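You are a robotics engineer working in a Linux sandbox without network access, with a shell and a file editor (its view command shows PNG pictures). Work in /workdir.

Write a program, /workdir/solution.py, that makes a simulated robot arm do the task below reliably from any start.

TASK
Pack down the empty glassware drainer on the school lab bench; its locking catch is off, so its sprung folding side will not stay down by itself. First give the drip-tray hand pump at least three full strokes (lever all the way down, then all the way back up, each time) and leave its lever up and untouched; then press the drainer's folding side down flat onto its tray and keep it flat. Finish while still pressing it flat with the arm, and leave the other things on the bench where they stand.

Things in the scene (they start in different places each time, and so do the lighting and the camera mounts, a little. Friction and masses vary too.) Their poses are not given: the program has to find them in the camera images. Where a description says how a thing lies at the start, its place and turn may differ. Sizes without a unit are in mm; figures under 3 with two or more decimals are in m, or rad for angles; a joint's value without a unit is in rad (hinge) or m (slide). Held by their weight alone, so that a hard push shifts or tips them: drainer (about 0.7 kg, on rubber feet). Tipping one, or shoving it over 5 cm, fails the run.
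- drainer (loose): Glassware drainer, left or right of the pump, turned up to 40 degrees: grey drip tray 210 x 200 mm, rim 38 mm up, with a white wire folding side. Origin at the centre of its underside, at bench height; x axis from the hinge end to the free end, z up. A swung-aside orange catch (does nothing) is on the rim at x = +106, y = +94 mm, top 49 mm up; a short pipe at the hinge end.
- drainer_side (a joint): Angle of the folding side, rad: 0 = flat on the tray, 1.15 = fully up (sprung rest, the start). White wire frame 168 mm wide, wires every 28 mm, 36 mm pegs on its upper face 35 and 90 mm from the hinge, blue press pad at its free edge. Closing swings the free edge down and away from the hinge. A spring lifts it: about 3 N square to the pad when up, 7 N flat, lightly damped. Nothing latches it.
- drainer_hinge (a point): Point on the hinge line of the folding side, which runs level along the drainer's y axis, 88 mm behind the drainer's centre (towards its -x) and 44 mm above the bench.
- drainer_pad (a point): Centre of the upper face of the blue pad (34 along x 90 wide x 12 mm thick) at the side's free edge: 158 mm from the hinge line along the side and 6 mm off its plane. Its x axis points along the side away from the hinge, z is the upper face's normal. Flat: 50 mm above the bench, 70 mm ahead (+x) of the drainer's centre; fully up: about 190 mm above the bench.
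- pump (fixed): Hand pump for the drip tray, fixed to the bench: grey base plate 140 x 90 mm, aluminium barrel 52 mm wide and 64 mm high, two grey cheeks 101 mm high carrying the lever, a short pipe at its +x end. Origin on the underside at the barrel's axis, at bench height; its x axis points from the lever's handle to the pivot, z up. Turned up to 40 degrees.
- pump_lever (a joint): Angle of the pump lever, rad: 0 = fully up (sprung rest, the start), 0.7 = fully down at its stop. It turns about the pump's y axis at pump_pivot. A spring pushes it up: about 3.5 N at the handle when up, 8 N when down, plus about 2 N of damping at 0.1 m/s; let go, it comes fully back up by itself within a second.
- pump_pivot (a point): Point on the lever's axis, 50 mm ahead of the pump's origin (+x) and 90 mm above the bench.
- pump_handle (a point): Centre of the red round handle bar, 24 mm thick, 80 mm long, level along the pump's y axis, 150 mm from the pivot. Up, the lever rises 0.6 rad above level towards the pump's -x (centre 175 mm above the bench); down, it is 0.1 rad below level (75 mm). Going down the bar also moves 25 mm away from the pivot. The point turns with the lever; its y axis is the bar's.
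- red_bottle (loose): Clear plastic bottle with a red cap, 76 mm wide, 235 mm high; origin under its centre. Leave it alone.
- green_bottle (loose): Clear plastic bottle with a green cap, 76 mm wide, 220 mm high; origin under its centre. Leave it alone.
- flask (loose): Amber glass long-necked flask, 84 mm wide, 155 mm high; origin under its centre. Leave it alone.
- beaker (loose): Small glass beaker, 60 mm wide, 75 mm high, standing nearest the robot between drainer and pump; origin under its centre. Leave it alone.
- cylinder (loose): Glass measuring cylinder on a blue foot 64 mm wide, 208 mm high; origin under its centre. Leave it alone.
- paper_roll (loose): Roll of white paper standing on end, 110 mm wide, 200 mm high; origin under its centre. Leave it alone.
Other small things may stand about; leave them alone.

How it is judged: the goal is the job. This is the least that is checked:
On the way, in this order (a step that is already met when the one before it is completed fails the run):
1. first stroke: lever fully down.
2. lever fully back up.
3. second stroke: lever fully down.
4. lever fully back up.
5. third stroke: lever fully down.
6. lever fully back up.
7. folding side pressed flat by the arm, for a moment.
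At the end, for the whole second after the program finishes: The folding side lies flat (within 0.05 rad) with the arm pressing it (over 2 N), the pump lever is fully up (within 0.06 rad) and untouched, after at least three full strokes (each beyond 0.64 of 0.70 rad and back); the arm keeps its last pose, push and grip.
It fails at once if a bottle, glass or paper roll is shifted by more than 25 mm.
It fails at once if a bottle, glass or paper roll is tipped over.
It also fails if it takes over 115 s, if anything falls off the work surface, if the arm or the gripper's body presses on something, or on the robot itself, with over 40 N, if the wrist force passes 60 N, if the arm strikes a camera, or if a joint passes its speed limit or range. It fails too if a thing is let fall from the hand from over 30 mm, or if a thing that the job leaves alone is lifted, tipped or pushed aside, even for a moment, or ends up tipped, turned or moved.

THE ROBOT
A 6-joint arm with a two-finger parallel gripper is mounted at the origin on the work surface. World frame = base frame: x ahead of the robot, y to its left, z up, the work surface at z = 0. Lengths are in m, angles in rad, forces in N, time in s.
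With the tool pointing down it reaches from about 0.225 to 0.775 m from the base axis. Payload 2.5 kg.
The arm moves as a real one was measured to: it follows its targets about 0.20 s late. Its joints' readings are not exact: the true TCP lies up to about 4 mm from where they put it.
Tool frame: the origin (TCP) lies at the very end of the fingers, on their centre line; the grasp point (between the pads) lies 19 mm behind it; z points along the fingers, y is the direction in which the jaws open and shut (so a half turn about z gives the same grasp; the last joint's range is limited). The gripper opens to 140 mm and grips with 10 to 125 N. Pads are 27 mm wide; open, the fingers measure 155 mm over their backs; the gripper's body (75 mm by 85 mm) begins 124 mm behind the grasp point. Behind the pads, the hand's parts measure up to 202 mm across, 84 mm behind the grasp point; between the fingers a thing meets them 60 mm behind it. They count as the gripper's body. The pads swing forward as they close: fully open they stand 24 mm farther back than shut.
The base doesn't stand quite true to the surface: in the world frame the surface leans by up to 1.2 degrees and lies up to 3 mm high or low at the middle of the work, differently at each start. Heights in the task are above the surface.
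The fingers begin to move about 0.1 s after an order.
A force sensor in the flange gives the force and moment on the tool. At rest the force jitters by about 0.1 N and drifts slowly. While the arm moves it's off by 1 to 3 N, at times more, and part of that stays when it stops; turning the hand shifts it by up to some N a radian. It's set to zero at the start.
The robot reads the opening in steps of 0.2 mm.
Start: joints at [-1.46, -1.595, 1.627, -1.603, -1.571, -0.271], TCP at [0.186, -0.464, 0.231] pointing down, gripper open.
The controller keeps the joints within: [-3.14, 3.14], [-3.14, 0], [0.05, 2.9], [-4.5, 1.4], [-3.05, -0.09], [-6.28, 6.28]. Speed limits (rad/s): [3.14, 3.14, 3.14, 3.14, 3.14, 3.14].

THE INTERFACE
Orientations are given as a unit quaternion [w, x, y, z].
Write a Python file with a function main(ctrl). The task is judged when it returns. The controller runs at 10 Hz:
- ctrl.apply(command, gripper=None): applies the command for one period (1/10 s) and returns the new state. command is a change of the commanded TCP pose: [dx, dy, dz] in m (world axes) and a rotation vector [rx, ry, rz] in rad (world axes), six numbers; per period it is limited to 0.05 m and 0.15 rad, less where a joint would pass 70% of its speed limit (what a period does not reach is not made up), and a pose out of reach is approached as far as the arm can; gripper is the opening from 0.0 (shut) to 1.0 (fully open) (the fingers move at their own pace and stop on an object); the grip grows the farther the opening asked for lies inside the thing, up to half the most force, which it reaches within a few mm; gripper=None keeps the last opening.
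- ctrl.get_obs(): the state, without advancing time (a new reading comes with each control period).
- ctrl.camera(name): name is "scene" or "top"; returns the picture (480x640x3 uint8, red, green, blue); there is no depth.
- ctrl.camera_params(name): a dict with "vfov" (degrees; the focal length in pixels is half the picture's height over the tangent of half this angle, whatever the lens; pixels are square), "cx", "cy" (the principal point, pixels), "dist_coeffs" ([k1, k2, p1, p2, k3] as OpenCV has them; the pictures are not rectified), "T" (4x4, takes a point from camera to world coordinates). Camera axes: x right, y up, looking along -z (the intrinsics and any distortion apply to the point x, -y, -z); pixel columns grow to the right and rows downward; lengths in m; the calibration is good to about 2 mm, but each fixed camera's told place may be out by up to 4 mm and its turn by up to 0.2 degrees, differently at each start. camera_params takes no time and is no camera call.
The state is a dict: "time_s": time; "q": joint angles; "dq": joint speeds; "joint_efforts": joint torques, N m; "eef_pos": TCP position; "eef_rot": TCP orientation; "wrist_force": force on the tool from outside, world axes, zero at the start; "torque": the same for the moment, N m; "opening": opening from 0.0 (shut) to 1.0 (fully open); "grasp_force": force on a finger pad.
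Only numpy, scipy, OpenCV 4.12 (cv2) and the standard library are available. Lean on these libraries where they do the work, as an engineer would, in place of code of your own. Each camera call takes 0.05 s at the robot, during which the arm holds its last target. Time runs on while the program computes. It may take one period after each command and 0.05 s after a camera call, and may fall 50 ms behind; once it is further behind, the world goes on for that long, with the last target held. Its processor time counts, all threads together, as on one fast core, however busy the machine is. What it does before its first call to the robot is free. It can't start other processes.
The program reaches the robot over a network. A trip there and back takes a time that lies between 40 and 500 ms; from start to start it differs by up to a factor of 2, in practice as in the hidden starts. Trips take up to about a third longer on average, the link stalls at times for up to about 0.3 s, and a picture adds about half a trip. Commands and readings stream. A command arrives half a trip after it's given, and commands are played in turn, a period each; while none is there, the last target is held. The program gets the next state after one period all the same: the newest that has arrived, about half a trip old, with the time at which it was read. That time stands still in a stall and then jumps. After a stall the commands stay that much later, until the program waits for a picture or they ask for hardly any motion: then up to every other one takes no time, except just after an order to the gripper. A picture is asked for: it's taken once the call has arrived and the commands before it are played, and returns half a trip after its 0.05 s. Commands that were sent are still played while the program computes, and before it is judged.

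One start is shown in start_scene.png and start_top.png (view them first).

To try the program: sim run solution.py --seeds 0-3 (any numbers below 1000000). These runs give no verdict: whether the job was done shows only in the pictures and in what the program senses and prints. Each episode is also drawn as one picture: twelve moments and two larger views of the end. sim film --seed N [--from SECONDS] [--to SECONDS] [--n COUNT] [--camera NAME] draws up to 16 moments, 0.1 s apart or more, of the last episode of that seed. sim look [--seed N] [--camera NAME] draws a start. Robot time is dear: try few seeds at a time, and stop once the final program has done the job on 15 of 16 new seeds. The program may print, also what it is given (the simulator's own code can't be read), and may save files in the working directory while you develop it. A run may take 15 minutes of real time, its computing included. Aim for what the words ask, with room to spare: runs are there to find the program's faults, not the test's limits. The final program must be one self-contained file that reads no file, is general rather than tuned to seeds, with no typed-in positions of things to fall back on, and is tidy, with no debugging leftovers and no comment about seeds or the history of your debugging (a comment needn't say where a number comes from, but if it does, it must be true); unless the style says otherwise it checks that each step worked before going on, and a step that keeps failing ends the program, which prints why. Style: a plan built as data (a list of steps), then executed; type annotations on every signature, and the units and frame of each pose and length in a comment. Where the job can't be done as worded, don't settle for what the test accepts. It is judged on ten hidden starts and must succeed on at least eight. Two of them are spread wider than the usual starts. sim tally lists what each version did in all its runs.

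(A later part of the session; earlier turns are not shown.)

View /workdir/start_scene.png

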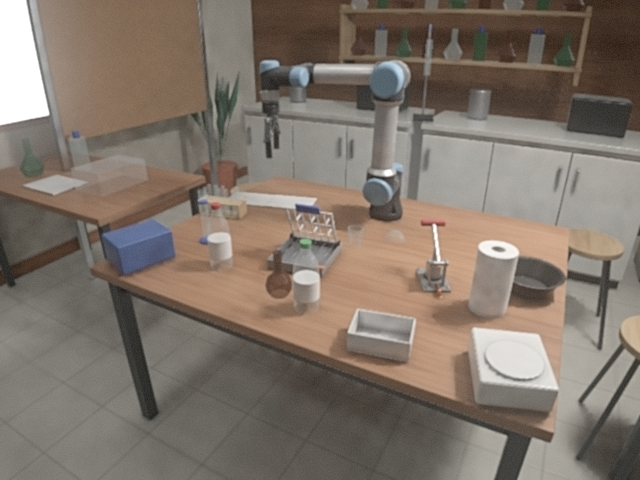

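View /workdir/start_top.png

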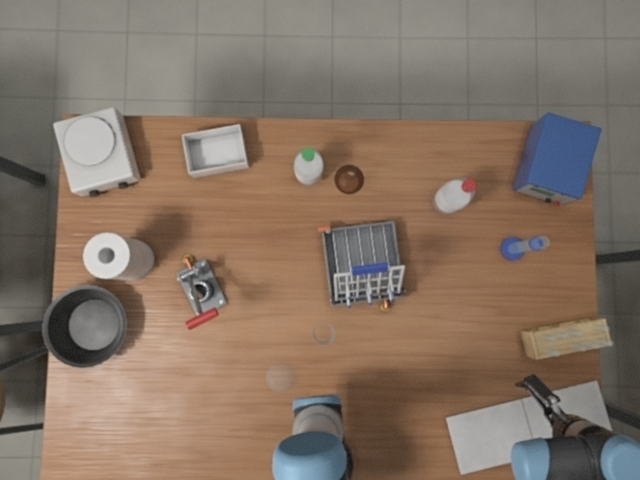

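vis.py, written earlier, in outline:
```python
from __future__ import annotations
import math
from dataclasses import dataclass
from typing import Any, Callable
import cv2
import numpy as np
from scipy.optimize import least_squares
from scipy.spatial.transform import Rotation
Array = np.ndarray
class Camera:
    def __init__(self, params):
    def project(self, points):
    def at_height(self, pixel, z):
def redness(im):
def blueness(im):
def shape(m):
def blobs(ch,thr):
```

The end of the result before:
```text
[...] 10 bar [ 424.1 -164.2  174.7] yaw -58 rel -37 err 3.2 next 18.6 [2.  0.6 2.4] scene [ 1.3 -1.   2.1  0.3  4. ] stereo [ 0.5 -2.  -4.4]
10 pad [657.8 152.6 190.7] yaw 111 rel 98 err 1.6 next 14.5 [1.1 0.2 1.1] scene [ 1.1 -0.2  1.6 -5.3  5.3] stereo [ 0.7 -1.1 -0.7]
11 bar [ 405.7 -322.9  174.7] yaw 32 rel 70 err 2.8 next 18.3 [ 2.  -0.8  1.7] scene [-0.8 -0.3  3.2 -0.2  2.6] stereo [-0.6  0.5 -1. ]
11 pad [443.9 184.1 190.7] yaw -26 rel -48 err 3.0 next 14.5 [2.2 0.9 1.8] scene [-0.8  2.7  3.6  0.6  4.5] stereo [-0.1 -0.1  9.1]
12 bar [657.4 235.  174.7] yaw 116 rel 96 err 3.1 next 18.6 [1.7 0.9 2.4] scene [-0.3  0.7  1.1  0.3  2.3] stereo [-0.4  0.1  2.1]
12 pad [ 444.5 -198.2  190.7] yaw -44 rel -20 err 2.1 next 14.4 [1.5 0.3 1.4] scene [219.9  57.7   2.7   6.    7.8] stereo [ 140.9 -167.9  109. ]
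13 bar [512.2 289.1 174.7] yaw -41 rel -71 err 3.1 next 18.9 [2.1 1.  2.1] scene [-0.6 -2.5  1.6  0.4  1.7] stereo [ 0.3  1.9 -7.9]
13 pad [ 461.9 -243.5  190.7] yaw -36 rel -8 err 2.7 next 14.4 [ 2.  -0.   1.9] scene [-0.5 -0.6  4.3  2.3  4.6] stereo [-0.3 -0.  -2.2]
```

```bash
cd /workdir; cat > ov.py <<'E'
from vis import *
import glob,pickle
fs=sorted(glob.glob('data/g_*.pkl'))
P={0:[583.3,233.6,190.7,-48],5:[483.6,173.3,190.7,-21],7:[438.1,304.3,190.7,-2],1:[552.1,-172.4,190.7,47],12:[444.5,-198.2,190.7,-44],10:[657.8,152.6,190.7,-69]}
cols=[]
for k,p in P.items():
    d=pickle.load(open(fs[k],'rb')); col=[]
    for n in('top','scene'):
        C=Camera(d[n+'_p']); px=C.project(Rotation.from_euler('z',p[3],degrees=True).apply(PAD)+np.array(p[:3])/1000)
        c=px.mean(0).round().astype(int); im=np.mean(d[n],0).astype(np.uint8)[c[1]-30:c[1]+30,c[0]-30:c[0]+30,::-1]
        im=cv2.resize(im,None,fx=8,fy=8,interpolation=cv2.INTER_CUBIC)
        q=((px-c+30+.5)*8-.5).round().astype(np.int32); cv2.polylines(im,[cv2.convexHull(q)],True,(0,255,0),1); col.append(im)
    cols.append(np.vstack(col))
cv2.imwrite('z.png',np.vstack([np.hstack(cols[:3]),np.hstack(cols[3:])]))
E
python3 ov.py
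```

View /workdir/z.png

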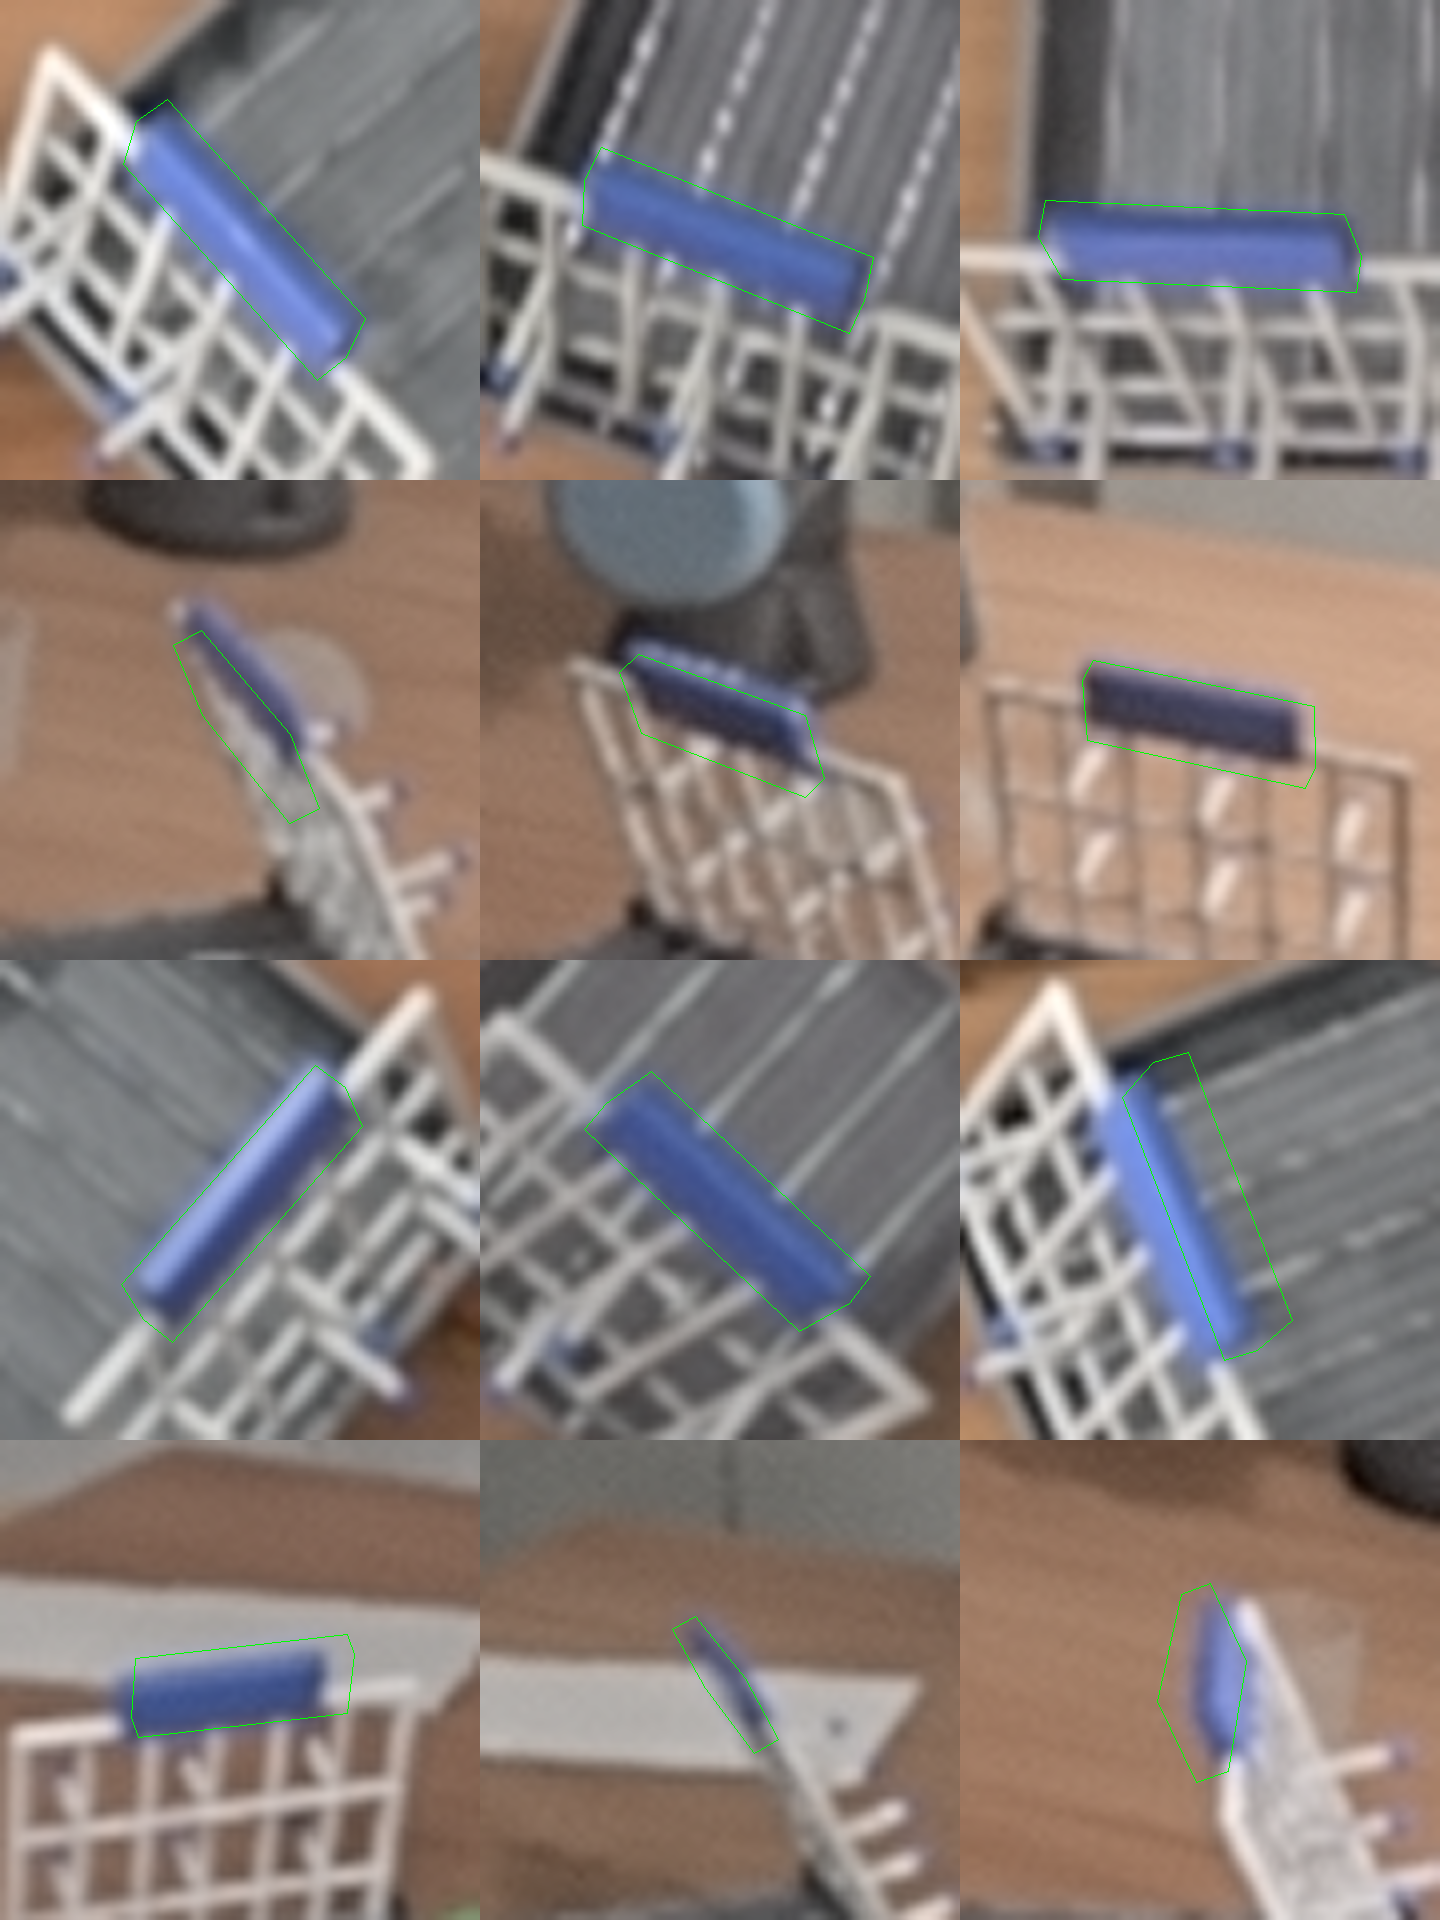

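```bash
cd /workdir; cat > probe.py <<'E'
import numpy as np, math, pickle
from scipy.spatial.transform import Rotation as R
# development probe for seed 3 only (positions from the offline fit)
def main(ctrl):
    o=ctrl.get_obs(); st=dict(p=o['eef_pos'].copy(),r=R.from_quat(o['eef_rot'],scalar_first=True),o=o); log=[]
    def step(p,r=None,tag=''):
        r=st['r'] if r is None else r
        o=ctrl.apply(np.r_[p-st['p'],(r*st['r'].inv()).as_rotvec()],0.0); st.update(p=np.array(p),r=r,o=o)
        log.append((tag,o['time_s'],*p,*o['eef_pos'],*o['wrist_force'],o['opening'])); return o
    def wait(n,tag='w'):
        for _ in range(n): step(st['p'],tag=tag)
    def path(f,T,tag,yaw=None):
        r0=st['r']; n=int(T*10); rv=np.zeros(3)
        if yaw is not None:
            y0=math.atan2(*r0.as_matrix()[1::-1,0]); rv[2]=(yaw-y0+np.pi/2)%np.pi-np.pi/2
        for i in range(1,n+1):
            s=.5-.5*math.cos(math.pi*i/n); step(f(s),R.from_rotvec(rv*s)*r0,tag)
    def line(p,T,tag,yaw=None):
        a=st['p'].copy(); path(lambda s:a+(np.array(p)-a)*s,T,tag,yaw)
    def creep(lim,v,maxd,tag):
        z0=st['p'][2]
        while st['o']['wrist_force'][2]<lim and z0-st['p'][2]<maxd: step(st['p']-[0,0,v/10],tag=tag)
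    H=np.array([.5552,-.0865,.1747]); yaw=math.radians(-21); Rz=R.from_euler('z',yaw)
    line([*st['p'][:2],.31],1.2,'up')
    def tip(a): return H+Rz.apply([-.15*(math.cos(.6-a)-math.cos(.6))-.012*(a-.35),0,.15*(math.sin(.6-a)-math.sin(.6))+.012])
    line([*tip(0)[:2],.31],3,'go',yaw); line(tip(0)+[0,0,.02],1.5,'dn'); wait(15)
    f0=st['o']['wrist_force'][2]
    creep(f0+2,.008,.04,'touch'); wait(10)
    zc=[l[7] for l in log if l[0] in('touch','w') and l[10]>f0+1.5 and l[1]>6][0]
    H[2]+=zc-tip(0)[2]; print('dz',H[2]-.1747)
    line(tip(0)+[0,0,.005],1,'b');wait(10)
    path(lambda s:tip(.66*s),3,'arc'); wait(12); creep(st['o']['wrist_force'][2]+5,.002,.015,'creep'); wait(15)
    ctrl.camera('top')
    path(lambda s:tip(.7-.68*s),2.5,'rise'); wait(15); line(tip(0)+[0,0,.012],.6,'clear'); wait(15)
    line([*st['p'][:2],.31],1.2,'up')
    P=np.array([.4731,.2962,.1907+.002]); yaw=math.radians(-19); Rz=R.from_euler('z',yaw)
    def ed(a,r): return np.array([r*math.cos(a)-.006*math.sin(a),0,r*math.sin(a)+.006*math.cos(a)])
    def tip(a): return P+Rz.apply(ed(a,.157+.006*a/1.15)-ed(1.15,.158)-[.0135,0,0])
    line([*tip(1.32)[:2],.31],3,'go',yaw); line(tip(1.32),1.5,'dn'); wait(15)
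    path(lambda s:tip(1.32-1.22*s),7,'fold'); wait(12); creep(st['o']['wrist_force'][2]+5,.002,.03,'creep2'); wait(15)
    pickle.dump(log,open('data/probe.pkl','wb'))
E
sim run probe.py --seeds 3; python3 -c "
import pickle
for i,l in enumerate(pickle.load(open('data/probe.pkl','rb'))):
    if i%(6 if l[0] in('go','up','dn') else 2)==0: print('%-6s %5.2f'%l[:2],' '.join('%6.1f'%(v*1000) for v in l[2:8]),' '.join('%5.1f'%v for v in l[8:11]),'%.3f'%l[11])
"
```

```text
seed 3: stopped at 13.30 s: the program stopped with an error, or used up its computing time (13.3 s)
  peaks (forces smoothed over 0.04 s; joint_speed as a share of its limit): {'wrist_N': 0.52, 'joint_speed': 0.19}
  printed:
    Traceback (most recent call last):
      File "/workdir/probe.py", line 29, in main
        zc=[l[7] for l in log if l[0] in('touch','w') and l[10]>f0+1.5 and l[1]>6][0]
           ~~~~~~~~~~~~~~~~~~~~~~~~~~~~~~~~~~~~~~~~~~~~~~~~~~~~~~~~~~~~~~~~~~~~~~~^^^
    IndexError: list index out of range
seed 3 drawn, picture: /workdir/pics/film_15_3.png
1 run
Traceback (most recent call last):
  File "<string>", line 3, in <module>
    for i,l in enumerate(pickle.load(open('data/probe.pkl','rb'))):
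                                     ~~~~^^^^^^^^^^^^^^^^^^^^^^^
FileNotFoundError: [Errno 2] No such file or directory: 'data/probe.pkl'
```

View /workdir/pics/film_15_3.png

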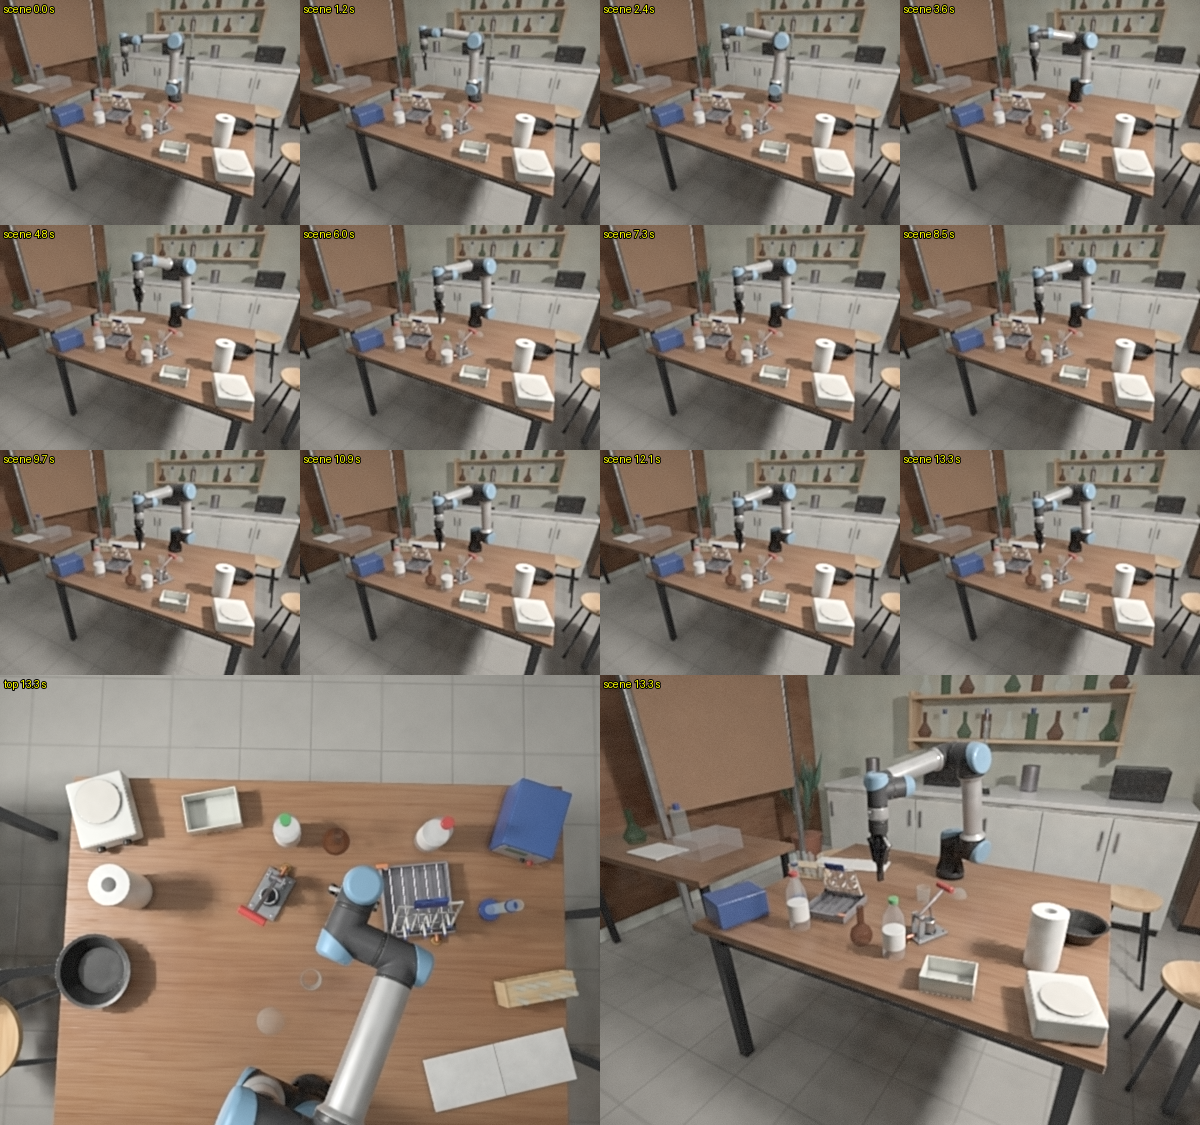

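```bash
cd /workdir; sed -i 's/\[.5552,-.0865,.1747\]); yaw=math.radians(-21)/[.5214,.1639,.1747]); yaw=math.radians(-28)/; s/\[.4731,.2962,.1907+.002\]); yaw=math.radians(-19)/[.5593,-.3074,.1907]); yaw=math.radians(7)/' probe.py
sim run probe.py --seeds 3; python3 -c "
import pickle
for i,l in enumerate(pickle.load(open('data/probe.pkl','rb'))):
    if i%(6 if l[0] in('go','up','dn') else 2)==0: print('%-6s %5.2f'%l[:2],' '.join('%6.1f'%(v*1000) for v in l[2:8]),' '.join('%5.1f'%v for v in l[8:11]),'%.3f'%l[11])
"
```

```text
seed 3: ran (57.72 s)
  peaks (forces smoothed over 0.04 s; joint_speed as a share of its limit): {'wrist_N': 22.24, 'joint_speed': 0.31}
  printed:
    dz -0.0006624428502513546
seed 3 drawn, picture: /workdir/pics/film_16_3.png
1 run
up      0.00  186.3 -464.0  232.5  186.3 -464.0  231.2   0.0   0.0   0.0 1.001
up      0.57  186.3 -464.0  280.8  186.3 -464.0  240.3  -0.3  -0.3  -0.3 0.394
go      1.18  187.3 -462.3  310.0  186.3 -464.2  291.5  -0.0  -0.5  -0.5 0.000
go      1.79  229.8 -383.6  310.0  192.4 -452.8  309.8   0.0  -1.3  -0.1 0.000
go      2.35  320.5 -216.1  310.0  242.8 -361.6  310.2  -0.1   0.1  -0.3 0.000
go      2.98  424.6  -23.7  310.0  342.9 -179.8  310.1  -0.6  -0.5  -0.8 0.000
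go      3.59  502.4  120.0  310.0  445.8   11.3  310.4  -1.0   0.4   0.2 0.000
dn      4.17  525.1  161.9  308.9  510.0  133.1  310.2  -0.6   0.8  -0.4 0.000
dn      4.77  525.1  161.9  263.7  525.0  161.7  304.0  -1.5   0.5   0.1 0.000
dn      5.38  525.1  161.9  211.2  525.3  161.9  251.5  -0.9   0.2  -0.2 0.000
w       5.78  525.1  161.9  206.7  525.1  161.9  216.8  -0.6   0.1  -0.4 0.000
w       5.98  525.1  161.9  206.7  525.1  161.9  208.8  -1.2   0.6  -0.1 0.000
w       6.17  525.1  161.9  206.7  525.1  161.9  207.0  -1.1   0.5   0.1 0.000
w       6.37  525.1  161.9  206.7  525.1  161.9  206.7  -1.1   0.5  -0.0 0.000
w       6.58  525.1  161.9  206.7  525.1  161.9  206.7  -1.1   0.7   0.1 0.000
w       6.77  525.1  161.9  206.7  525.1  161.9  206.7  -1.1   0.6   0.0 0.000
w       6.98  525.1  161.9  206.7  525.1  161.9  206.7  -1.1   0.8   0.1 0.000
touch   7.16  525.1  161.9  205.9  525.1  161.9  206.7  -1.1   0.6   0.3 0.000
touch   7.32  525.1  161.9  204.3  525.1  161.9  206.7  -1.2   0.7   0.0 0.000
touch   7.59  525.1  161.9  202.7  525.1  161.9  206.2  -1.2   0.3   0.1 0.000
touch   7.78  525.1  161.9  201.1  525.1  161.9  204.9  -1.0   0.3  -0.1 0.000
touch   7.98  525.1  161.9  199.5  525.1  161.9  203.3  -1.3   0.4  -0.1 0.000
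touch   8.19  525.1  161.9  197.9  525.1  162.0  201.6  -1.2  -0.2  -0.2 0.000
touch   8.37  525.1  161.9  196.3  525.1  161.9  200.2  -1.3   0.0   0.0 0.000
touch   8.58  525.1  161.9  194.7  525.1  162.0  198.5  -1.1   0.4  -0.3 0.000
touch   8.77  525.1  161.9  193.1  525.1  161.9  197.1  -1.2   0.6  -0.2 0.000
touch   8.98  525.1  161.9  191.5  525.1  161.9  195.3  -0.8   0.3  -0.2 0.000
touch   9.16  525.1  161.9  189.9  525.1  161.9  193.9  -1.1   0.4  -0.1 0.000
touch   9.39  525.1  161.9  188.3  525.1  161.9  192.1  -1.5   0.3  -0.3 0.000
touch   9.59  525.1  161.9  186.7  525.1  161.9  190.5  -1.4   0.2   0.2 0.000
touch   9.79  525.1  161.9  185.1  525.1  161.9  188.8  -1.2   0.5   0.0 0.000
touch   9.96  525.1  161.9  183.5  525.1  161.9  187.5  -1.3   0.3  -0.0 0.000
touch  10.17  525.1  161.9  181.9  525.1  162.0  186.0  -3.4   0.6   5.8 -0.000
w      10.37  525.1  161.9  181.9  524.6  162.3  184.7 -10.7   2.7  10.4 -0.000
w      10.59  525.1  161.9  181.9  524.5  162.5  183.1 -10.3   3.7  10.6 -0.000
w      10.76  525.1  161.9  181.9  524.5  162.6  182.5  -9.8   3.7  10.2 -0.000
w      10.97  525.1  161.9  181.9  524.5  162.6  182.4  -9.6   3.5  10.3 -0.000
w      11.16  525.1  161.9  181.9  524.5  162.6  182.4  -9.7   3.7  10.3 -0.000
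b      11.38  525.1  161.9  182.8  524.5  162.5  182.4  -9.8   3.8  10.3 -0.000
b      11.59  525.1  161.9  185.1  524.5  162.6  182.4  -9.7   3.6  10.1 -0.000
b      11.78  525.1  161.9  187.9  524.7  162.4  182.8  -7.4   2.8   8.3 -0.000
b      11.98  525.1  161.9  190.2  525.3  162.0  184.5  -0.0   0.6   2.5 -0.000
b      12.19  525.1  161.9  191.0  525.1  161.9  186.9  -1.1   0.3  -0.4 0.000
w      12.33  525.1  161.9  191.0  525.1  161.9  188.6  -1.0   0.2  -0.5 0.000
w      12.59  525.1  161.9  191.0  525.1  161.9  190.6  -1.3   0.6  -0.9 0.000
w      12.78  525.1  161.9  191.0  525.1  161.9  191.0  -1.3   0.3  -0.8 0.000
w      12.99  525.1  161.9  191.0  525.1  161.9  191.0  -1.3   0.5  -0.8 0.000
w      13.19  525.1  161.9  191.0  525.1  161.9  191.1  -1.4   0.3  -0.7 0.000
arc    13.38  524.5  162.3  185.1  525.1  162.0  191.0  -1.2   0.5  -0.5 0.000
arc    13.58  522.7  163.2  182.5  525.1  162.0  190.8  -1.4   0.4  -0.7 0.000
arc    13.78  519.9  164.7  178.1  524.7  162.1  186.6  -1.5  -0.0   0.1 0.000
arc    13.98  516.5  166.5  172.0  523.4  162.9  184.1  -4.1   0.6   6.1 -0.000
arc    14.17  512.6  168.6  164.6  521.3  164.0  180.7  -4.0   0.8   6.3 -0.000
arc    14.39  508.6  170.7  155.9  517.8  165.9  174.8  -3.6   0.2   6.5 -0.000
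arc    14.59  504.9  172.7  146.3  514.2  167.9  167.9  -3.0   0.6   6.4 -0.000
arc    14.79  501.8  174.3  136.3  510.4  170.0  159.7  -2.2   0.7   6.1 -0.000
arc    14.93  499.3  175.7  126.4  507.8  171.5  153.3  -1.9   0.8   6.5 -0.000
arc    15.19  497.5  176.6  117.1  503.5  173.8  140.8  -0.1   1.3   6.7 -0.000
arc    15.37  496.3  177.2  108.7  501.6  174.9  134.0   0.9   1.3   6.4 0.000
arc    15.57  495.7  177.6  101.8  499.9  175.9  126.5   0.8   1.3   6.7 0.000
arc    15.78  495.4  177.8   96.6  498.2  176.9  117.0   1.8   1.8   7.0 0.000
arc    15.97  495.2  177.8   93.4  497.3  177.5  109.6   2.0   1.8   7.3 0.000
arc    16.16  495.2  177.8   92.3  496.8  177.8  103.2   2.6   2.6   7.2 0.000
w      16.39  495.2  177.8   92.3  496.5  178.1   97.4   3.0   2.4   7.9 0.000
w      16.58  495.2  177.8   92.3  496.4  178.1   94.6   3.1   2.9   7.5 0.000
w      16.79  495.2  177.8   92.3  496.4  178.1   93.6   3.1   2.8   7.6 0.000
w      16.99  495.2  177.8   92.3  496.4  178.2   93.4   3.2   2.7   7.5 0.000
w      17.14  495.2  177.8   92.3  496.4  178.2   93.4   3.0   3.0   7.3 0.000
w      17.39  495.2  177.8   92.3  496.4  178.1   93.4   3.1   2.8   7.6 0.000
creep  17.58  495.2  177.8   91.9  496.4  178.2   93.4   3.1   2.7   7.5 0.000
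creep  17.79  495.2  177.8   91.5  496.4  178.1   93.4   3.1   3.0   7.6 0.000
creep  17.98  495.2  177.8   91.1  496.4  178.1   93.1   3.3   3.1   7.8 0.000
creep  18.17  495.2  177.8   90.7  496.4  178.2   92.8   3.4   2.8   7.8 0.000
creep  18.36  495.2  177.8   90.3  496.4  178.2   92.4   3.5   3.1   7.9 0.000
creep  18.57  495.2  177.8   89.9  496.4  178.2   91.9   3.5   2.8   7.9 0.000
creep  18.77  495.2  177.8   89.5  496.4  178.2   91.6   3.6   2.7   7.8 0.000
creep  18.99  495.2  177.8   89.1  496.4  178.2   91.1   3.7   2.9   7.9 0.000
creep  19.17  495.2  177.8   88.7  496.4  178.2   90.8   3.6   2.8   7.8 0.000
creep  19.35  495.2  177.8   88.3  496.4  178.2   90.4   3.2   2.9   8.1 0.000
creep  19.59  495.2  177.8   87.9  496.4  178.2   89.9   3.6   2.9   8.1 0.000
creep  19.75  495.2  177.8   87.5  496.4  178.2   89.6   3.5   3.1   8.2 0.000
creep  19.99  495.2  177.8   87.1  496.4  178.2   89.2   3.6   3.3   8.3 0.000
creep  20.19  495.2  177.8   86.7  496.4  178.2   88.7   3.5   3.1   8.3 0.000
creep  20.35  495.2  177.8   86.3  496.4  178.2   88.4   3.0   3.3   8.1 0.000
creep  20.57  495.2  177.8   85.9  496.5  178.2   88.0   3.5   3.0   8.1 0.000
creep  20.74  495.2  177.8   85.5  496.4  178.2   87.7   3.1   3.1   8.2 0.000
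creep  20.98  495.2  177.8   85.1  496.5  178.2   87.2   3.6   3.3   8.2 0.000
creep  21.18  495.2  177.8   84.7  496.5  178.2   86.8   3.6   2.9   8.1 0.000
creep  21.34  495.2  177.8   84.3  496.5  178.2   86.5   3.8   3.0   8.1 0.000
creep  21.57  495.2  177.8   83.9  496.5  178.2   86.1   3.9   2.9   8.4 0.000
creep  21.79  495.2  177.8   83.5  496.6  178.2   85.7   3.2   3.1  10.6 0.000
creep  21.98  495.2  177.8   83.1  496.6  178.2   85.5   1.7   2.7  14.0 0.000
w      22.19  495.2  177.8   83.1  496.6  178.2   85.3  -0.1   2.8  17.9 0.000
w      22.38  495.2  177.8   83.1  496.7  178.2   85.1  -1.4   2.8  21.0 0.000
w      22.58  495.2  177.8   83.1  496.7  178.3   85.0  -1.8   2.5  22.1 0.000
w      22.79  495.2  177.8   83.1  496.7  178.3   85.0  -2.0   2.6  22.4 0.000
w      22.98  495.2  177.8   83.1  496.7  178.2   85.0  -1.7   2.8  22.2 0.000
w      23.18  495.2  177.8   83.1  496.7  178.3   85.0  -1.9   2.5  22.6 0.000
w      23.38  495.2  177.8   83.1  496.7  178.3   85.0  -1.9   2.5  22.3 0.000
rise   24.00  495.2  177.8   86.8  496.7  178.3   85.0  -1.9   2.6  22.3 0.000
rise   24.20  495.2  177.8   89.9  496.7  178.3   85.1  -1.7   2.6  22.1 0.000
rise   24.42  495.3  177.8   96.1  496.5  178.2   87.0   3.4   3.2   7.6 0.000
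rise   24.60  495.9  177.5  104.8  496.4  178.2   89.4   3.7   2.9   7.6 0.000
rise   24.80  497.2  176.8  115.6  496.4  178.1   94.0   3.3   2.6   6.4 0.000
rise   25.03  499.5  175.5  127.6  496.7  177.8  102.8   3.1   2.6   5.9 0.000
rise   25.18  502.9  173.7  140.1  497.4  177.4  110.1   2.7   2.0   5.5 0.000
rise   25.41  507.1  171.5  152.1  499.2  176.3  122.7   0.9   2.1   4.6 0.000
rise   25.62  511.7  169.0  162.8  502.1  174.6  135.8  -0.2   1.0   4.6 0.000
rise   25.81  516.2  166.6  171.7  505.5  172.7  146.8  -1.0   1.5   4.2 0.000
rise   26.02  520.0  164.6  178.2  510.1  170.1  158.9  -2.5   1.1   3.7 0.000
rise   26.23  522.5  163.3  182.2  514.7  167.6  168.8  -3.4   1.2   4.5 0.000
rise   26.41  523.4  162.8  183.5  518.2  165.7  175.4  -3.6   0.6   5.0 0.000
w      26.63  523.4  162.8  183.5  521.5  163.9  181.0  -4.2   0.6   5.1 0.000
w      26.80  523.4  162.8  183.5  522.8  163.2  183.1  -4.2   0.2   5.4 0.000
w      27.03  523.4  162.8  183.5  523.3  162.9  183.9  -3.9   0.3   5.2 0.000
w      27.23  523.4  162.8  183.5  523.4  162.9  183.9  -3.9   0.1   5.3 0.000
w      27.43  523.4  162.8  183.5  523.4  162.9  183.9  -3.8   0.2   5.3 0.000
w      27.62  523.4  162.8  183.5  523.4  162.9  183.9  -3.8   0.5   5.1 0.000
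w      27.83  523.4  162.8  183.5  523.4  162.9  183.9  -3.9   0.2   5.0 0.000
clear  28.03  523.5  162.8  184.5  523.3  162.9  183.9  -4.1   0.6   5.1 0.000
clear  28.23  524.3  162.4  190.8  523.4  162.9  183.9  -3.8   0.1   5.1 0.000
clear  28.43  525.0  162.0  197.1  523.6  162.8  184.6  -1.0  -0.4   2.9 -0.000
w      28.62  525.1  161.9  198.0  524.0  162.5  188.6  -0.8   0.4  -0.8 -0.000
w      28.83  525.1  161.9  198.0  524.7  162.1  194.9  -1.2   0.6  -0.7 -0.000
w      29.02  525.1  161.9  198.0  525.0  162.0  197.5  -0.8   0.5  -0.6 -0.000
w      29.23  525.1  161.9  198.0  525.1  161.9  198.0  -1.2   0.4  -0.5 -0.000
w      29.40  525.1  161.9  198.0  525.1  161.9  198.0  -1.2   0.6  -0.4 -0.000
w      29.60  525.1  161.9  198.0  525.1  161.9  198.0  -1.1   0.3  -0.6 -0.000
w      29.83  525.1  161.9  198.0  525.1  161.9  198.0  -1.2   0.5  -0.6 -0.000
w      30.01  525.1  161.9  198.0  525.1  161.9  198.0  -1.1   0.3  -0.6 -0.000
up     30.43  525.1  161.9  226.0  525.1  161.9  198.2  -0.9   0.3  -0.8 -0.000
up     31.01  525.1  161.9  302.5  525.3  161.9  241.3  -1.1   0.7  -0.8 -0.000
go     31.63  525.0  141.4  310.0  525.2  161.8  306.9  -0.9   0.7  -0.3 -0.000
go     32.23  524.3   43.4  310.0  525.0  125.7  310.0  -1.2   0.5  -0.4 -0.000
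go     32.81  523.3  -99.8  310.0  524.8   19.2  310.0  -2.0   1.3   0.5 -0.000
go     33.43  522.4 -233.6  310.0  523.9 -131.2  310.0  -1.7   0.3  -0.8 -0.000
go     34.02  521.9 -306.8  310.0  522.6 -252.1  310.1  -1.9  -0.6  -0.0 -0.000
dn     34.63  521.9 -312.0  292.5  521.9 -309.8  309.8  -2.1   0.1  -0.3 -0.000
dn     35.23  521.9 -312.0  230.7  522.0 -312.1  279.8  -2.3  -0.2  -0.2 -0.000
w      35.83  521.9 -312.0  204.3  521.9 -312.1  220.9  -1.9   0.3   0.1 -0.000
w      35.98  521.9 -312.0  204.3  521.9 -312.0  211.1  -2.3   0.2  -0.1 -0.000
w      36.23  521.9 -312.0  204.3  521.8 -312.0  205.0  -2.3   0.1  -0.0 -0.000
w      36.40  521.9 -312.0  204.3  521.9 -312.0  204.4  -2.5   0.0  -0.1 -0.000
w      36.58  521.9 -312.0  204.3  521.8 -312.0  204.3  -2.4   0.3   0.2 -0.000
w      36.79  521.9 -312.0  204.3  521.8 -312.0  204.2  -2.4   0.1   0.0 -0.000
w      36.95  521.9 -312.0  204.3  521.8 -312.0  204.3  -2.3   0.3  -0.1 -0.000
w      37.23  521.9 -312.0  204.3  521.8 -312.0  204.3  -2.5   0.3  -0.1 -0.000
fold   37.42  522.3 -311.9  204.2  521.9 -312.0  204.3  -2.4   0.1   0.1 -0.000
fold   37.62  523.4 -311.8  203.9  521.9 -312.0  204.2  -2.3   0.2  -0.1 -0.000
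fold   37.83  525.3 -311.6  203.4  522.2 -312.0  204.1  -2.4   0.1  -0.2 -0.000
fold   38.01  528.0 -311.2  202.6  523.1 -311.8  204.0  -2.6   0.1  -0.0 -0.000
fold   38.23  531.3 -310.8  201.6  525.0 -311.6  203.4  -2.3  -0.2  -0.1 -0.000
fold   38.42  535.3 -310.3  200.3  527.4 -311.3  202.8  -2.4  -0.1  -0.2 -0.000
fold   38.62  539.9 -309.8  198.6  530.5 -311.0  201.8  -2.2  -0.3   0.2 -0.000
fold   38.77  545.0 -309.1  196.5  533.4 -310.6  200.9  -2.6   0.1  -0.2 -0.000
fold   39.03  550.6 -308.5  194.0  538.8 -309.9  199.0  -2.4   0.3   0.2 -0.000
fold   39.22  556.6 -307.7  191.1  543.3 -309.4  197.2  -2.0   0.1  -0.2 -0.000
fold   39.42  562.9 -307.0  187.6  548.9 -308.7  194.8  -4.8  -0.1   2.4 -0.000
fold   39.62  569.4 -306.2  183.7  554.4 -308.1  192.3  -4.3   0.4   3.3 -0.000
fold   39.82  576.0 -305.4  179.2  560.7 -307.4  189.2  -4.2   0.6   4.3 -0.000
fold   40.03  582.6 -304.5  174.3  567.7 -306.6  185.2  -3.9  -0.0   4.9 -0.000
fold   40.23  589.1 -303.7  168.8  574.3 -305.8  180.9  -3.5   0.4   4.8 -0.000
fold   40.43  595.4 -303.0  162.9  580.9 -305.0  176.1  -3.2  -0.2   4.9 -0.000
fold   40.62  601.5 -302.2  156.6  587.0 -304.3  171.3  -3.8  -0.4   5.4 -0.000
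fold   40.83  607.2 -301.5  150.0  593.9 -303.5  165.1  -2.5   0.1   6.3 -0.000
fold   41.00  612.5 -300.9  143.1  599.1 -302.9  160.1  -2.0  -0.4   6.4 -0.000
fold   41.23  617.4 -300.3  136.0  605.7 -302.1  152.8  -1.5  -0.4   6.5 -0.000
fold   41.42  621.8 -299.7  128.8  611.2 -301.4  146.0  -1.8  -0.9   6.2 -0.000
fold   41.62  625.7 -299.3  121.6  616.1 -300.8  139.3  -1.1   0.1   7.1 -0.000
fold   41.83  629.1 -298.8  114.6  621.0 -300.2  131.8  -1.0  -0.7   7.1 -0.000
fold   42.00  632.0 -298.5  107.7  624.3 -299.8  126.2  -0.6  -0.3   7.2 -0.000
fold   42.20  634.4 -298.2  101.1  628.0 -299.3  119.2   0.1  -0.1   7.0 -0.000
fold   42.39  636.4 -297.9   94.9  631.1 -299.0  112.6   0.6   0.4   7.3 -0.000
fold   42.60  638.0 -297.7   89.1  634.0 -298.6  105.6   0.5  -0.0   7.4 -0.000
fold   42.83  639.3 -297.6   83.9  636.6 -298.3   98.2   1.2  -0.0   7.3 -0.000
fold   43.03  640.3 -297.5   79.2  638.4 -298.1   92.3   1.3  -0.1   7.4 -0.000
fold   43.19  641.0 -297.4   75.2  639.6 -298.0   88.0   2.1   0.2   8.0 -0.000
fold   43.43  641.5 -297.3   71.8  641.0 -297.7   82.1   2.4   0.1   7.4 -0.000
fold   43.62  641.9 -297.3   69.2  641.8 -297.7   78.0   2.9   0.1   7.5 -0.000
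fold   43.83  642.1 -297.2   67.3  642.5 -297.6   74.3   2.7   0.0   7.3 -0.000
fold   44.02  642.2 -297.2   66.1  642.9 -297.5   71.5   3.3   0.4   7.6 -0.000
fold   44.23  642.2 -297.2   65.7  643.2 -297.5   69.3   3.1   0.3   7.4 -0.000
w      44.42  642.2 -297.2   65.7  643.4 -297.4   67.9   3.3   0.5   7.5 -0.000
w      44.62  642.2 -297.2   65.7  643.4 -297.4   67.2   3.2   0.3   7.5 -0.000
w      44.82  642.2 -297.2   65.7  643.5 -297.4   67.1   3.3   0.7   7.3 -0.000
w      45.03  642.2 -297.2   65.7  643.5 -297.4   67.0   3.2   0.5   7.4 -0.000
w      45.23  642.2 -297.2   65.7  643.5 -297.4   67.0   3.0   0.5   7.1 -0.000
w      45.40  642.2 -297.2   65.7  643.5 -297.5   67.0   3.2   0.4   7.4 -0.000
creep2 45.58  642.2 -297.2   65.3  643.5 -297.4   67.0   3.2   0.3   7.2 -0.000
creep2 45.83  642.2 -297.2   64.9  643.5 -297.4   67.0   3.2   0.5   7.2 -0.000
creep2 46.02  642.2 -297.2   64.5  643.5 -297.5   66.7   3.5   0.5   7.3 -0.000
creep2 46.21  642.2 -297.2   64.1  643.5 -297.4   66.4   3.3   0.3   7.2 -0.000
creep2 46.43  642.2 -297.2   63.7  643.5 -297.4   65.9   3.6   0.2   7.3 -0.000
creep2 46.63  642.2 -297.2   63.3  643.5 -297.4   65.6   3.5   0.1   7.5 -0.000
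creep2 46.83  642.2 -297.2   62.9  643.5 -297.4   65.2   3.4   0.4   7.3 -0.000
creep2 47.02  642.2 -297.2   62.5  643.5 -297.4   64.8   3.5   0.1   7.4 -0.000
creep2 47.20  642.2 -297.2   62.1  643.5 -297.4   64.4   3.9   0.5   7.1 -0.000
creep2 47.43  642.2 -297.2   61.7  643.5 -297.4   64.0   3.8   0.5   7.1 -0.000
creep2 47.61  642.2 -297.2   61.3  643.5 -297.4   63.6   3.7   0.3   7.4 -0.000
creep2 47.83  642.2 -297.2   60.9  643.5 -297.4   63.2   3.7   0.2   7.4 -0.000
creep2 47.98  642.2 -297.2   60.5  643.5 -297.3   62.9   3.7   0.4   7.3 -0.000
creep2 48.18  642.2 -297.2   60.1  643.5 -297.4   62.5   3.9   0.7   7.0 -0.000
creep2 48.43  642.2 -297.2   59.7  643.5 -297.4   62.0   4.0   0.6   7.4 -0.000
creep2 48.61  642.2 -297.2   59.3  643.5 -297.4   61.6   4.0   0.9   7.3 -0.000
creep2 48.81  642.2 -297.2   58.9  643.5 -297.4   61.2   3.1   0.6   7.4 -0.000
creep2 49.03  642.2 -297.2   58.5  643.5 -297.4   60.7   3.5   0.7   7.1 -0.000
creep2 49.22  642.2 -297.2   58.1  643.5 -297.4   60.4   3.5   0.6   7.3 -0.000
creep2 49.42  642.2 -297.2   57.7  643.5 -297.4   60.0   4.0   0.4   7.5 -0.000
creep2 49.62  642.2 -297.2   57.3  643.4 -297.4   59.5   3.4   0.5   7.2 -0.000
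creep2 49.82  642.2 -297.2   56.9  643.5 -297.4   59.1   3.5   0.5   7.5 -0.000
creep2 50.03  642.2 -297.2   56.5  643.5 -297.4   58.8   3.8   0.4   7.4 -0.000
creep2 50.21  642.2 -297.2   56.1  643.6 -297.4   58.5   3.7   0.5   7.4 -0.000
creep2 50.41  642.2 -297.2   55.7  643.5 -297.4   58.0   3.3   0.4   7.4 -0.000
creep2 50.62  642.2 -297.2   55.3  643.5 -297.4   57.5   3.5   0.4   7.3 -0.000
creep2 50.81  642.2 -297.2   54.9  643.5 -297.4   57.2   3.5   0.7   7.4 -0.000
creep2 51.02  642.2 -297.2   54.5  643.5 -297.4   56.8   3.9   0.6   7.3 -0.000
creep2 51.22  642.2 -297.2   54.1  643.6 -297.4   56.4   3.9   0.6   7.4 -0.000
creep2 51.43  642.2 -297.2   53.7  643.5 -297.4   55.9   3.3   0.8   7.1 -0.000
creep2 51.63  642.2 -297.2   53.3  643.5 -297.4   55.5   3.5   0.6   7.2 -0.000
creep2 51.81  642.2 -297.2   52.9  643.5 -297.4   55.2   3.5   0.5   7.3 -0.000
creep2 52.02  642.2 -297.2   52.5  643.5 -297.4   54.8   3.5   0.8   7.3 -0.000
creep2 52.21  642.2 -297.2   52.1  643.5 -297.4   54.4   3.2   0.6   7.3 -0.000
creep2 52.43  642.2 -297.2   51.7  643.5 -297.4   53.9   3.3   0.8   7.1 -0.000
creep2 52.62  642.2 -297.2   51.3  643.5 -297.4   53.6   3.5   0.9   7.5 -0.000
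creep2 52.82  642.2 -297.2   50.9  643.5 -297.4   53.2   3.5   0.7   7.4 -0.000
creep2 53.02  642.2 -297.2   50.5  643.5 -297.4   52.8   3.5   0.8   7.4 -0.000
creep2 53.23  642.2 -297.2   50.1  643.5 -297.4   52.3   3.2   0.6   7.2 -0.000
creep2 53.42  642.2 -297.2   49.7  643.5 -297.4   52.0   3.4   0.9   7.1 -0.000
creep2 53.63  642.2 -297.2   49.3  643.5 -297.4   51.6   3.5   0.7   7.1 -0.000
creep2 53.77  642.2 -297.2   48.9  643.5 -297.3   51.3   3.7   0.6   7.2 -0.000
creep2 54.03  642.2 -297.2   48.5  643.5 -297.4   50.8   3.6   0.6   7.2 -0.000
creep2 54.23  642.2 -297.2   48.1  643.6 -297.4   50.4   4.0   0.5   7.5 -0.000
creep2 54.42  642.2 -297.2   47.7  643.6 -297.4   50.1   3.3   1.1   9.5 -0.000
creep2 54.62  642.2 -297.2   47.3  643.6 -297.4   49.9   2.1   1.8  12.5 -0.000
w      54.83  642.2 -297.2   47.3  643.7 -297.4   49.8   1.0   2.2  14.7 -0.000
w      55.02  642.2 -297.2   47.3  643.7 -297.5   49.6  -0.2   2.9  17.0 -0.000
w      55.17  642.2 -297.2   47.3  643.7 -297.5   49.6  -0.2   3.3  17.7 -0.000
w      55.42  642.2 -297.2   47.3  643.7 -297.4   49.5  -0.2   3.2  18.0 -0.000
w      55.63  642.2 -297.2   47.3  643.7 -297.4   49.6  -0.5   3.0  17.9 -0.000
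w      55.83  642.2 -297.2   47.3  643.7 -297.4   49.6  -0.4   3.2  17.8 -0.000
w      56.02  642.2 -297.2   47.3  643.7 -297.5   49.6  -0.4   3.0  17.7 -0.000
```

View /workdir/pics/film_16_3.png

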